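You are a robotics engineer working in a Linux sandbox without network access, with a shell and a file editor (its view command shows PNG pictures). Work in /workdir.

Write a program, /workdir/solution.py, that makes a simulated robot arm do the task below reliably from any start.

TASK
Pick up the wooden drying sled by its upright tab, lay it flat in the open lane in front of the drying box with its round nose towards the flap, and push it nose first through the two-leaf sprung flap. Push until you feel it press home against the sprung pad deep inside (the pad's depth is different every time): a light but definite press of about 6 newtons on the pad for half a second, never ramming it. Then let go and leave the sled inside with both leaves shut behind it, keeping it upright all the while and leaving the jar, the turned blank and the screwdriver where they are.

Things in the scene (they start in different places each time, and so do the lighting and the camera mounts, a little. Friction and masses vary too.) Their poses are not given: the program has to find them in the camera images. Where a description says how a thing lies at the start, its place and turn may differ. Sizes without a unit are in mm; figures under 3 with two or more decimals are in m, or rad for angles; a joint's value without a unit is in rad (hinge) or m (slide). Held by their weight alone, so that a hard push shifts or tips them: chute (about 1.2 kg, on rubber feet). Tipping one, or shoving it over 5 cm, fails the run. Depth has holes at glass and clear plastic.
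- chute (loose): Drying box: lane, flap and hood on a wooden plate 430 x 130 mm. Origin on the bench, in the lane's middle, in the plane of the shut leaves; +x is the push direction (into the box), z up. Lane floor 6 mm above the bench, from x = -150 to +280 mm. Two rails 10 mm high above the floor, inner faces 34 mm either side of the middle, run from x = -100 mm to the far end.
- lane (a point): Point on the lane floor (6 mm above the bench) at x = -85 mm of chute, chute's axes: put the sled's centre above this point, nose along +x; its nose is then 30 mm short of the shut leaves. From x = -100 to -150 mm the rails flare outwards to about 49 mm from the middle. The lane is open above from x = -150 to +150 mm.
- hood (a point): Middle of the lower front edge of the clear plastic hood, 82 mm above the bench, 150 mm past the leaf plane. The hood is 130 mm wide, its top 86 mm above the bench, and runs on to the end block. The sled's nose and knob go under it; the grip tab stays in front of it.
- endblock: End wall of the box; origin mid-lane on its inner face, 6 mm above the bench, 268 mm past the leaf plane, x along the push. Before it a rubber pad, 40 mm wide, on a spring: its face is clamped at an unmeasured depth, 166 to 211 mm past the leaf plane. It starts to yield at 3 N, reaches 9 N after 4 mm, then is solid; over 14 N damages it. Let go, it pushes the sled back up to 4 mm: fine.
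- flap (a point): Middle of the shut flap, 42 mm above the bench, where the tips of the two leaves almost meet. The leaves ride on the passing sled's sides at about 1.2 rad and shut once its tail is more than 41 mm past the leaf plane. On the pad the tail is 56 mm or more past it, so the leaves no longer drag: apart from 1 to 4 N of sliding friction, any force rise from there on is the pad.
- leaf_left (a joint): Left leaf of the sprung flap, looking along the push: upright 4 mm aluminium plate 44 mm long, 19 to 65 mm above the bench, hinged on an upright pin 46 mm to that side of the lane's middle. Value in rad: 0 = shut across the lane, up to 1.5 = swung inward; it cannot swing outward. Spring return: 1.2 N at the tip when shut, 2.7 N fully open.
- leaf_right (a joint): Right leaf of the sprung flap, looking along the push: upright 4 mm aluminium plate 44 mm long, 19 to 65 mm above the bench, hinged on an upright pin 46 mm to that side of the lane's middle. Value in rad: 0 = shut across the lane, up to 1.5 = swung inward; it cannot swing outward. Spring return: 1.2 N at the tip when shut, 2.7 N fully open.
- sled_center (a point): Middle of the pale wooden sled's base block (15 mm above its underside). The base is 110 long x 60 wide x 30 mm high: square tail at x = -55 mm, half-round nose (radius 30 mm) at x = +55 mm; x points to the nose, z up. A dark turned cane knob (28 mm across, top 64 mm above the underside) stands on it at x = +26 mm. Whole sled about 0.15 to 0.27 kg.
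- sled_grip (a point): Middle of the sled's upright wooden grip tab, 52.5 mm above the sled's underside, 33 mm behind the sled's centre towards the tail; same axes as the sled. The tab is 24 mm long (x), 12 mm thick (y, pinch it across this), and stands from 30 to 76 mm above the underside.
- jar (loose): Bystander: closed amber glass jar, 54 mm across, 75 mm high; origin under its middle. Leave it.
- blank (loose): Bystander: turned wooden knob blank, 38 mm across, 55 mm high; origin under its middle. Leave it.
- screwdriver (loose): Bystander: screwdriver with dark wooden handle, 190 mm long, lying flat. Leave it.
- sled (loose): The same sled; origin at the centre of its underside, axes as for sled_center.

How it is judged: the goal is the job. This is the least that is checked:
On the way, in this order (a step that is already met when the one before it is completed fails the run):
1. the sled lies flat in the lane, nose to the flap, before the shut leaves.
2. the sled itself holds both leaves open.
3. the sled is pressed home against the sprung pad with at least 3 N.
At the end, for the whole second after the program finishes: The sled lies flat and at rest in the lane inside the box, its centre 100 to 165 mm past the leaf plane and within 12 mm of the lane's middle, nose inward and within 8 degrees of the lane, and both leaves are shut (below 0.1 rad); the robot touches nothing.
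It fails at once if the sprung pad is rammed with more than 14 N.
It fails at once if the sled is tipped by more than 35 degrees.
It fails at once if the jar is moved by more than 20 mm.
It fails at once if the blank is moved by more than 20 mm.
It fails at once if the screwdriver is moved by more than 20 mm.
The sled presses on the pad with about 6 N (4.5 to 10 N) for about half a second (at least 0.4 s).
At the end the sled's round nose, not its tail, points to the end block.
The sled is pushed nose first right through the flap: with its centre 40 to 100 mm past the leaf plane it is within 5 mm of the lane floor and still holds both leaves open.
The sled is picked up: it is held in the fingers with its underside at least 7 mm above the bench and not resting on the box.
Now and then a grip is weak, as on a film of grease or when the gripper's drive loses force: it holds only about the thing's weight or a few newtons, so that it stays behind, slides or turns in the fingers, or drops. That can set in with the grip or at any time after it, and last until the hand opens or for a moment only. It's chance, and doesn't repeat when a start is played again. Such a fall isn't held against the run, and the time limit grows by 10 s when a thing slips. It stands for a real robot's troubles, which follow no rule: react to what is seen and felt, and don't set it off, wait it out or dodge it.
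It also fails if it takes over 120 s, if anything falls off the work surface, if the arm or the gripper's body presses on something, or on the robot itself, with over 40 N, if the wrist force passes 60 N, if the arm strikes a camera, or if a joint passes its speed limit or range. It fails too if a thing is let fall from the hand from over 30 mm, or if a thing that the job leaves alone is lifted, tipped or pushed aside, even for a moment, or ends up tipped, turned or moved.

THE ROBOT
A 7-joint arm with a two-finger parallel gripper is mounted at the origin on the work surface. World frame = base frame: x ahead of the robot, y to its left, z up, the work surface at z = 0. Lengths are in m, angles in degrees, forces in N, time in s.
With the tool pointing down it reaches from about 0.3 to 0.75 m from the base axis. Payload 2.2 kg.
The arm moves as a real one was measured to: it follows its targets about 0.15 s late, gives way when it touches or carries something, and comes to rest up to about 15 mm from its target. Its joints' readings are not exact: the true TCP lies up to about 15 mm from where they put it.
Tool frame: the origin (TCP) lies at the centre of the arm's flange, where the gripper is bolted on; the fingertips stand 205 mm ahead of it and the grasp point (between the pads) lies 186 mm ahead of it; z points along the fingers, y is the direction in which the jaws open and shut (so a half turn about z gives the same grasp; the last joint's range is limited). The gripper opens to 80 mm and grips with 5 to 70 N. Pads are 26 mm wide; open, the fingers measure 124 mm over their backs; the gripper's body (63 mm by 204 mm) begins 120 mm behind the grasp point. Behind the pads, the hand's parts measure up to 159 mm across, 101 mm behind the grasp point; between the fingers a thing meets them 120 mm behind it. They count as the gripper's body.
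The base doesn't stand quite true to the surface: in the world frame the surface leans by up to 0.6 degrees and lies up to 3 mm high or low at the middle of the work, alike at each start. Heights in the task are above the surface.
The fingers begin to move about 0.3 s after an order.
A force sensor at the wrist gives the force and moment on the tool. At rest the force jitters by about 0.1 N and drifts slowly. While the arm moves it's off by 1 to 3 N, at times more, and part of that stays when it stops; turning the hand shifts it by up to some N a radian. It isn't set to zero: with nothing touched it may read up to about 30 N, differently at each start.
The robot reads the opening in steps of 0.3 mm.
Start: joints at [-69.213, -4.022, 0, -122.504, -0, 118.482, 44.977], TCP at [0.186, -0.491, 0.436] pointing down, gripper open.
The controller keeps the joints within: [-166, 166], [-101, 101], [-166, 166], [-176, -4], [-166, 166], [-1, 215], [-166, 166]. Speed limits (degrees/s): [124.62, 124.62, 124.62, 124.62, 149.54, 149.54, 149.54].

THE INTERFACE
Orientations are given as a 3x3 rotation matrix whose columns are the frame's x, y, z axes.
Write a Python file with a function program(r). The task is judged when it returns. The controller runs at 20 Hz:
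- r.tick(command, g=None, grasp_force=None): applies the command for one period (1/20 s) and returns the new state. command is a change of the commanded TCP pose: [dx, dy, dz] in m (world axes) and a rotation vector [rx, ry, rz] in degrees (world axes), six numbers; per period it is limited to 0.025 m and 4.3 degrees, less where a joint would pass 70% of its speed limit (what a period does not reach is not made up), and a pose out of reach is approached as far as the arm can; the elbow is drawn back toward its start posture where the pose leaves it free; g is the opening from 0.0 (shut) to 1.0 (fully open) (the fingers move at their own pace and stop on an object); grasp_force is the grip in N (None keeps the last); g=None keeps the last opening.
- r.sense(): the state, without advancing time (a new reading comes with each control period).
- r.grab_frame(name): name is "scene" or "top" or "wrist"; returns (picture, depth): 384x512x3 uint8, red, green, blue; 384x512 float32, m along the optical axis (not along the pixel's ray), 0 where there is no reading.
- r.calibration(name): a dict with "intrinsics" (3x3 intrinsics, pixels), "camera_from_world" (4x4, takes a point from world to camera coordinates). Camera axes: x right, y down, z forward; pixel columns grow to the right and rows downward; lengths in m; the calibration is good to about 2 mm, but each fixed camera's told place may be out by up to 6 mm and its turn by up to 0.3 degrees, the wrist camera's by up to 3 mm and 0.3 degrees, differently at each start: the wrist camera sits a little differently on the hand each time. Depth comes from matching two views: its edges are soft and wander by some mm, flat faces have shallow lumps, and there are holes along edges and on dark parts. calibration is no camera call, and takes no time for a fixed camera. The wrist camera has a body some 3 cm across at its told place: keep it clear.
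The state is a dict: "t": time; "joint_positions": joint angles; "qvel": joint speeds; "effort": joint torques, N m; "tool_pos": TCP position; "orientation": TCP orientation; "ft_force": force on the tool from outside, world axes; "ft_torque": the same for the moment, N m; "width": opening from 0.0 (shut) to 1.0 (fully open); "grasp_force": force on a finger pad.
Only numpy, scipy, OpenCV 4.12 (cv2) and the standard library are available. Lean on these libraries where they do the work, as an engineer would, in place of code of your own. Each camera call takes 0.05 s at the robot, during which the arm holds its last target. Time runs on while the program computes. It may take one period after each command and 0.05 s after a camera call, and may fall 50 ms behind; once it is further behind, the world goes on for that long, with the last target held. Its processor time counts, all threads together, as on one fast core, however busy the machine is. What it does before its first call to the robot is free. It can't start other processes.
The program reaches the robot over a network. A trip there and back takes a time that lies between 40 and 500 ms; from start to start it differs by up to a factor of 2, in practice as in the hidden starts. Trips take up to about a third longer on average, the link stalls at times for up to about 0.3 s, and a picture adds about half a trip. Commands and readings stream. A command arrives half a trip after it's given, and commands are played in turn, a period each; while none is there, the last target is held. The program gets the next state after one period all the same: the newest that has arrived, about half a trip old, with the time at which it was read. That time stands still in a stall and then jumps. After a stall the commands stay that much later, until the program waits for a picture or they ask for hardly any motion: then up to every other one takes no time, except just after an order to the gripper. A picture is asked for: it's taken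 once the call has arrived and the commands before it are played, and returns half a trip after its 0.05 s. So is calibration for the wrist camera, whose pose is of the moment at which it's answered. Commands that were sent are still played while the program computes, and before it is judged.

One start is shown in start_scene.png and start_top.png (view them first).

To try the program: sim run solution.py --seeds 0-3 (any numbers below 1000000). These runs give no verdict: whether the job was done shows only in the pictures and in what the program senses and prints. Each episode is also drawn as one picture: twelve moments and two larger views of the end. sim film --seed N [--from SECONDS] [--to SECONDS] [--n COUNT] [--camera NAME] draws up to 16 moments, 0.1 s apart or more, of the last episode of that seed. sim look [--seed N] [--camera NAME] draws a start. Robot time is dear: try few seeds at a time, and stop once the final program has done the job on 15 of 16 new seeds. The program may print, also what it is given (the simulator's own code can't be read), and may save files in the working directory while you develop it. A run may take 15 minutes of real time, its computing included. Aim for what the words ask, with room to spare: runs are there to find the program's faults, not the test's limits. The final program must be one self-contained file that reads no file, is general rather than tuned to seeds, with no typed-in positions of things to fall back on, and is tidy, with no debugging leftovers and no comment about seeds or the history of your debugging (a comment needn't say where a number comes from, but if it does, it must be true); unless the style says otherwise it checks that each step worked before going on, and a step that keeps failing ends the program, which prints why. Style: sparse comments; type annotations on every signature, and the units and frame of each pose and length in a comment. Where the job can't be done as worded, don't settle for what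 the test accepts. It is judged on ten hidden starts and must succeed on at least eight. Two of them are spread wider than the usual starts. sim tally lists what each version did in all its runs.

View /workdir/start_scene.png

View /workdir/start_top.png

```bash
cd /workdir; ls -la; sim --help; sim run --help; sim look --help; sim film --help; python3 -c "import sys,numpy,scipy,cv2;print(sys.version,numpy.__version__,scipy.__version__)"; nproc; python3 -c "import matplotlib"
```

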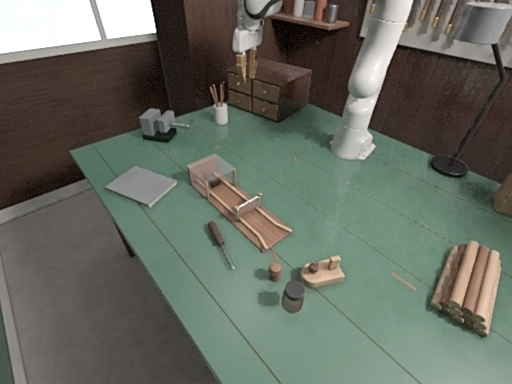

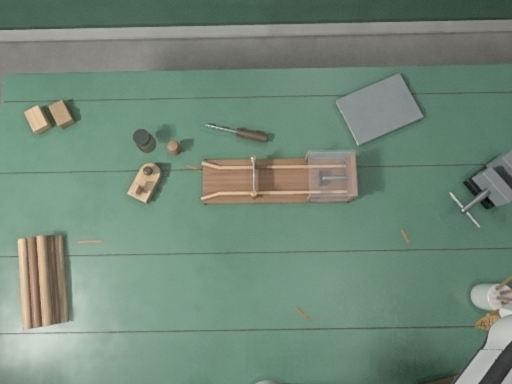

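```text
total 508
drwxr-xr-x  3 agent agent   4096 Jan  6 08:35 .
drwxr-xr-x 23 root  root    4096 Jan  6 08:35 ..
drwxr-xr-x  2 agent agent   4096 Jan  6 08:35 pics
-rw-r--r--  1 agent agent 277123 Jan  1  1970 start_scene.png
-rw-r--r--  1 agent agent 227883 Jan  1  1970 start_top.png
usage: sim [-h] {run,look,film,tally} ...

positional arguments:
  {run,look,film,tally}

options:
  -h, --help            show this help message and exit
usage: sim run [-h] [--seeds SEEDS] [--film] program

positional arguments:
  program

options:
  -h, --help     show this help message and exit
  --seeds SEEDS
  --film
usage: sim look [-h] [--seed SEED] [--camera CAMERA]

options:
  -h, --help       show this help message and exit
  --seed SEED
  --camera CAMERA
usage: sim film [-h] [--seed SEED] [--from START] [--to STOP] [--n N]
                [--camera CAMERA]

options:
  -h, --help       show this help message and exit
  --seed SEED
  --from START
  --to STOP
  --n N
  --camera CAMERA
3.13.15 (main, Aug  5 2026, 12:25:43) [GCC 15.3.0] 2.3.5 1.16.1
4
Traceback (most recent call last):
  File "<string>", line 1, in <module>
    import matplotlib
ModuleNotFoundError: No module named 'matplotlib'
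```

```bash
cd /workdir; mkdir -p data; cat > probe.py <<'E'
import numpy as np, pickle, time, os
def program(r):
    d={}
    s=r.sense(); print(s)
    for n in ("scene","top","wrist"):
        t=r.sense()['t']
        d[n]=r.grab_frame(n); d[n+'_cal']=r.calibration(n)
        print(n,d[n+'_cal'],r.sense()['t']-t)
    d['s']=s
    k=len(os.listdir('data'))
    pickle.dump(d,open(f'data/p{k}_{os.getpid()}.pkl','wb'))
    print('saved',k,os.getpid())
E
sim run probe.py --seeds 0-1; ls data pics; for s in 2 3 4 5 6 7; do sim look --seed $s --camera top; done; sim tally
```

```text
seed 0: ran (3.04 s)
  peaks (forces smoothed over 0.04 s; joint_speed as a share of its limit): {'wrist_N': 0.05, 'joint_speed': 0.0}
  printed:
    {'t': 0.0, 'joint_positions': array([-6.92145220e+01, -3.73890447e+00,  2.31634654e-03, -1.22460246e+02,
           -7.45803881e-06,  1.18485200e+02,  4.49794627e+01]), 'qvel': array([-0.08388114, -0.04289029, -0.06516439, -0.01332835,  0.03375894,
            0.12869597,  0.03278479]), 'effort': array([ 6.36697731e-02, -2.87071981e+01, -2.41785460e-03,  2.34038180e+01,
            5.77311858e-01,  2.55861910e+00, -3.37346955e-02]), 'tool_pos': array([ 0.18656712, -0.49145617,  0.43416398]), 'orientation': array([[ 3.54867629e-01, -9.34915407e-01, -1.46530528e-03],
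           [-9.34907471e-01, -3.54870654e-01,  3.85217075e-03],
           [-4.12144763e-03,  2.91415073e-06, -9.99991507e-01]]), 'ft_force': array([ 2.90855483,  5.60800064, -9.39453357]), 'ft_torque': array([ 0.17250139, -0.00445107,  0.04802491]), 'grasp_force': 0.0, 'width': 1.0006086956521738}
    scene {'intrinsics': array([[274.20555358,   0.        , 253.22298875],
           [  0.        , 274.20555358, 192.14679588],
           [  0.        ,   0.        ,   1.        ]]), 'camera_from_world': array([[-0.72418292,  0.68945595,  0.01447712,  0.40709436],
           [ 0.44255298,  0.48073901, -0.75699198, -0.1965078 ],
           [-0.52887234, -0.54179378, -0.65326377,  1.25391434],
           [ 0.        ,  0.        ,  0.        ,  1.        ]])} 0.3333
    top {'intrinsics': array([[421.1292234 ,   0.        , 254.44386665],
           [  0.        , 421.1292234 , 193.68985699],
           [  0.        ,   0.        ,   1.        ]]), 'camera_from_world': array([[ 0.01087481, -0.99993102, -0.00443888, -0.00374122],
           [-0.98335052, -0.009889  , -0.1814496 ,  0.57373807],
           [ 0.18139318,  0.00633821, -0.98339023,  1.12721965],
           [ 0.        ,  0.        ,  0.        ,  1.        ]])} 0.4834
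    wrist {'intrinsics': array([[407.28932817,   0.        , 256.01955912],
           [  0.        , 407.28932817, 193.10418474],
           [  0.        ,   0.        ,   1.        ]]), 'camera_from_world': array([[-9.35052240e-01, -3.54509259e-01, -7.03214330e-04,
             7.44719211e-03],
           [-3.45179582e-01,  9.09988639e-01,  2.29720989e-01,
             4.80718225e-01],
           [-8.07983005e-02,  2.15043861e-01, -9.73256273e-01,
             5.38753212e-01],
           [ 0.00000000e+00,  0.00000000e+00,  0.00000000e+00,
             1.00000000e+00]])} 0.7833000000000001
    saved 0 870
seed 1: ran (2.94 s)
  peaks (forces smoothed over 0.04 s; joint_speed as a share of its limit): {'wrist_N': 0.05, 'joint_speed': 0.0}
  printed:
    {'t': 0.0, 'joint_positions': array([-6.92130579e+01, -3.73756266e+00,  2.74478928e-04, -1.22461704e+02,
            4.06142361e-04,  1.18489072e+02,  4.49765687e+01]), 'qvel': array([-0.07042791, -0.00872392,  0.11035904,  0.06626026,  0.04530728,
            0.05886324,  0.0591421 ]), 'effort': array([ 6.49400041e-02, -2.86977464e+01,  2.12593391e-03,  2.34150692e+01,
            5.85731334e-01,  2.56224922e+00, -3.38826841e-02]), 'tool_pos': array([ 0.18656377, -0.49146177,  0.43414578]), 'orientation': array([[ 3.54902312e-01, -9.34902265e-01, -1.45051292e-03],
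           [-9.34894388e-01, -3.54905276e-01,  3.83774512e-03],
           [-4.10271130e-03, -5.94822287e-06, -9.99991584e-01]]), 'ft_force': array([ 0.84003031, -5.33360927, -2.42216591]), 'ft_torque': array([ 0.01641024, -0.01214689,  0.00888704]), 'grasp_force': 0.0, 'width': 1.0006086956521738}
    scene {'intrinsics': array([[274.20555358,   0.        , 253.22298875],
           [  0.        , 274.20555358, 192.14679588],
           [  0.        ,   0.        ,   1.        ]]), 'camera_from_world': array([[-0.75426562,  0.65650209, -0.0094008 ,  0.44508098],
           [ 0.4423501 ,  0.49753809, -0.74617842, -0.2146121 ],
           [-0.48519044, -0.56697518, -0.66567964,  1.23342709],
           [ 0.        ,  0.        ,  0.        ,  1.        ]])} 0.325
    top {'intrinsics': array([[421.1292234 ,   0.        , 254.44386665],
           [  0.        , 421.1292234 , 193.68985699],
           [  0.        ,   0.        ,   1.        ]]), 'camera_from_world': array([[ 0.01421979, -0.99966061,  0.02182786, -0.0156283 ],
           [-0.98225609, -0.01804829, -0.18667412,  0.57593405],
           [ 0.18700472, -0.01878608, -0.98217937,  1.10644738],
           [ 0.        ,  0.        ,  0.        ,  1.        ]])} 0.45
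    wrist {'intrinsics': array([[407.28932817,   0.        , 256.01955912],
           [  0.        , 407.28932817, 193.10418474],
           [  0.        ,   0.        ,   1.        ]]), 'camera_from_world': array([[-9.35052189e-01, -3.54509394e-01, -7.03302311e-04,
             7.44717766e-03],
           [-3.45179734e-01,  9.09988588e-01,  2.29720963e-01,
             4.80718703e-01],
           [-8.07982423e-02,  2.15043855e-01, -9.73256279e-01,
             5.38751497e-01],
           [ 0.00000000e+00,  0.00000000e+00,  0.00000000e+00,
             1.00000000e+00]])} 0.725
    saved 1 871
2 run
data:
p0_870.pkl
p1_871.pkl

pics:
picture: /workdir/pics/look_1.png
picture: /workdir/pics/look_2.png
picture: /workdir/pics/look_3.png
picture: /workdir/pics/look_4.png
picture: /workdir/pics/look_5.png
picture: /workdir/pics/look_6.png
version 1, probe.py: 2 runs, on seeds 0-1; peak wrist force 0 N, highest fall 0 mm, largest shift of a thing to be left alone 0 mm
The program as it stands hasn't run.
```

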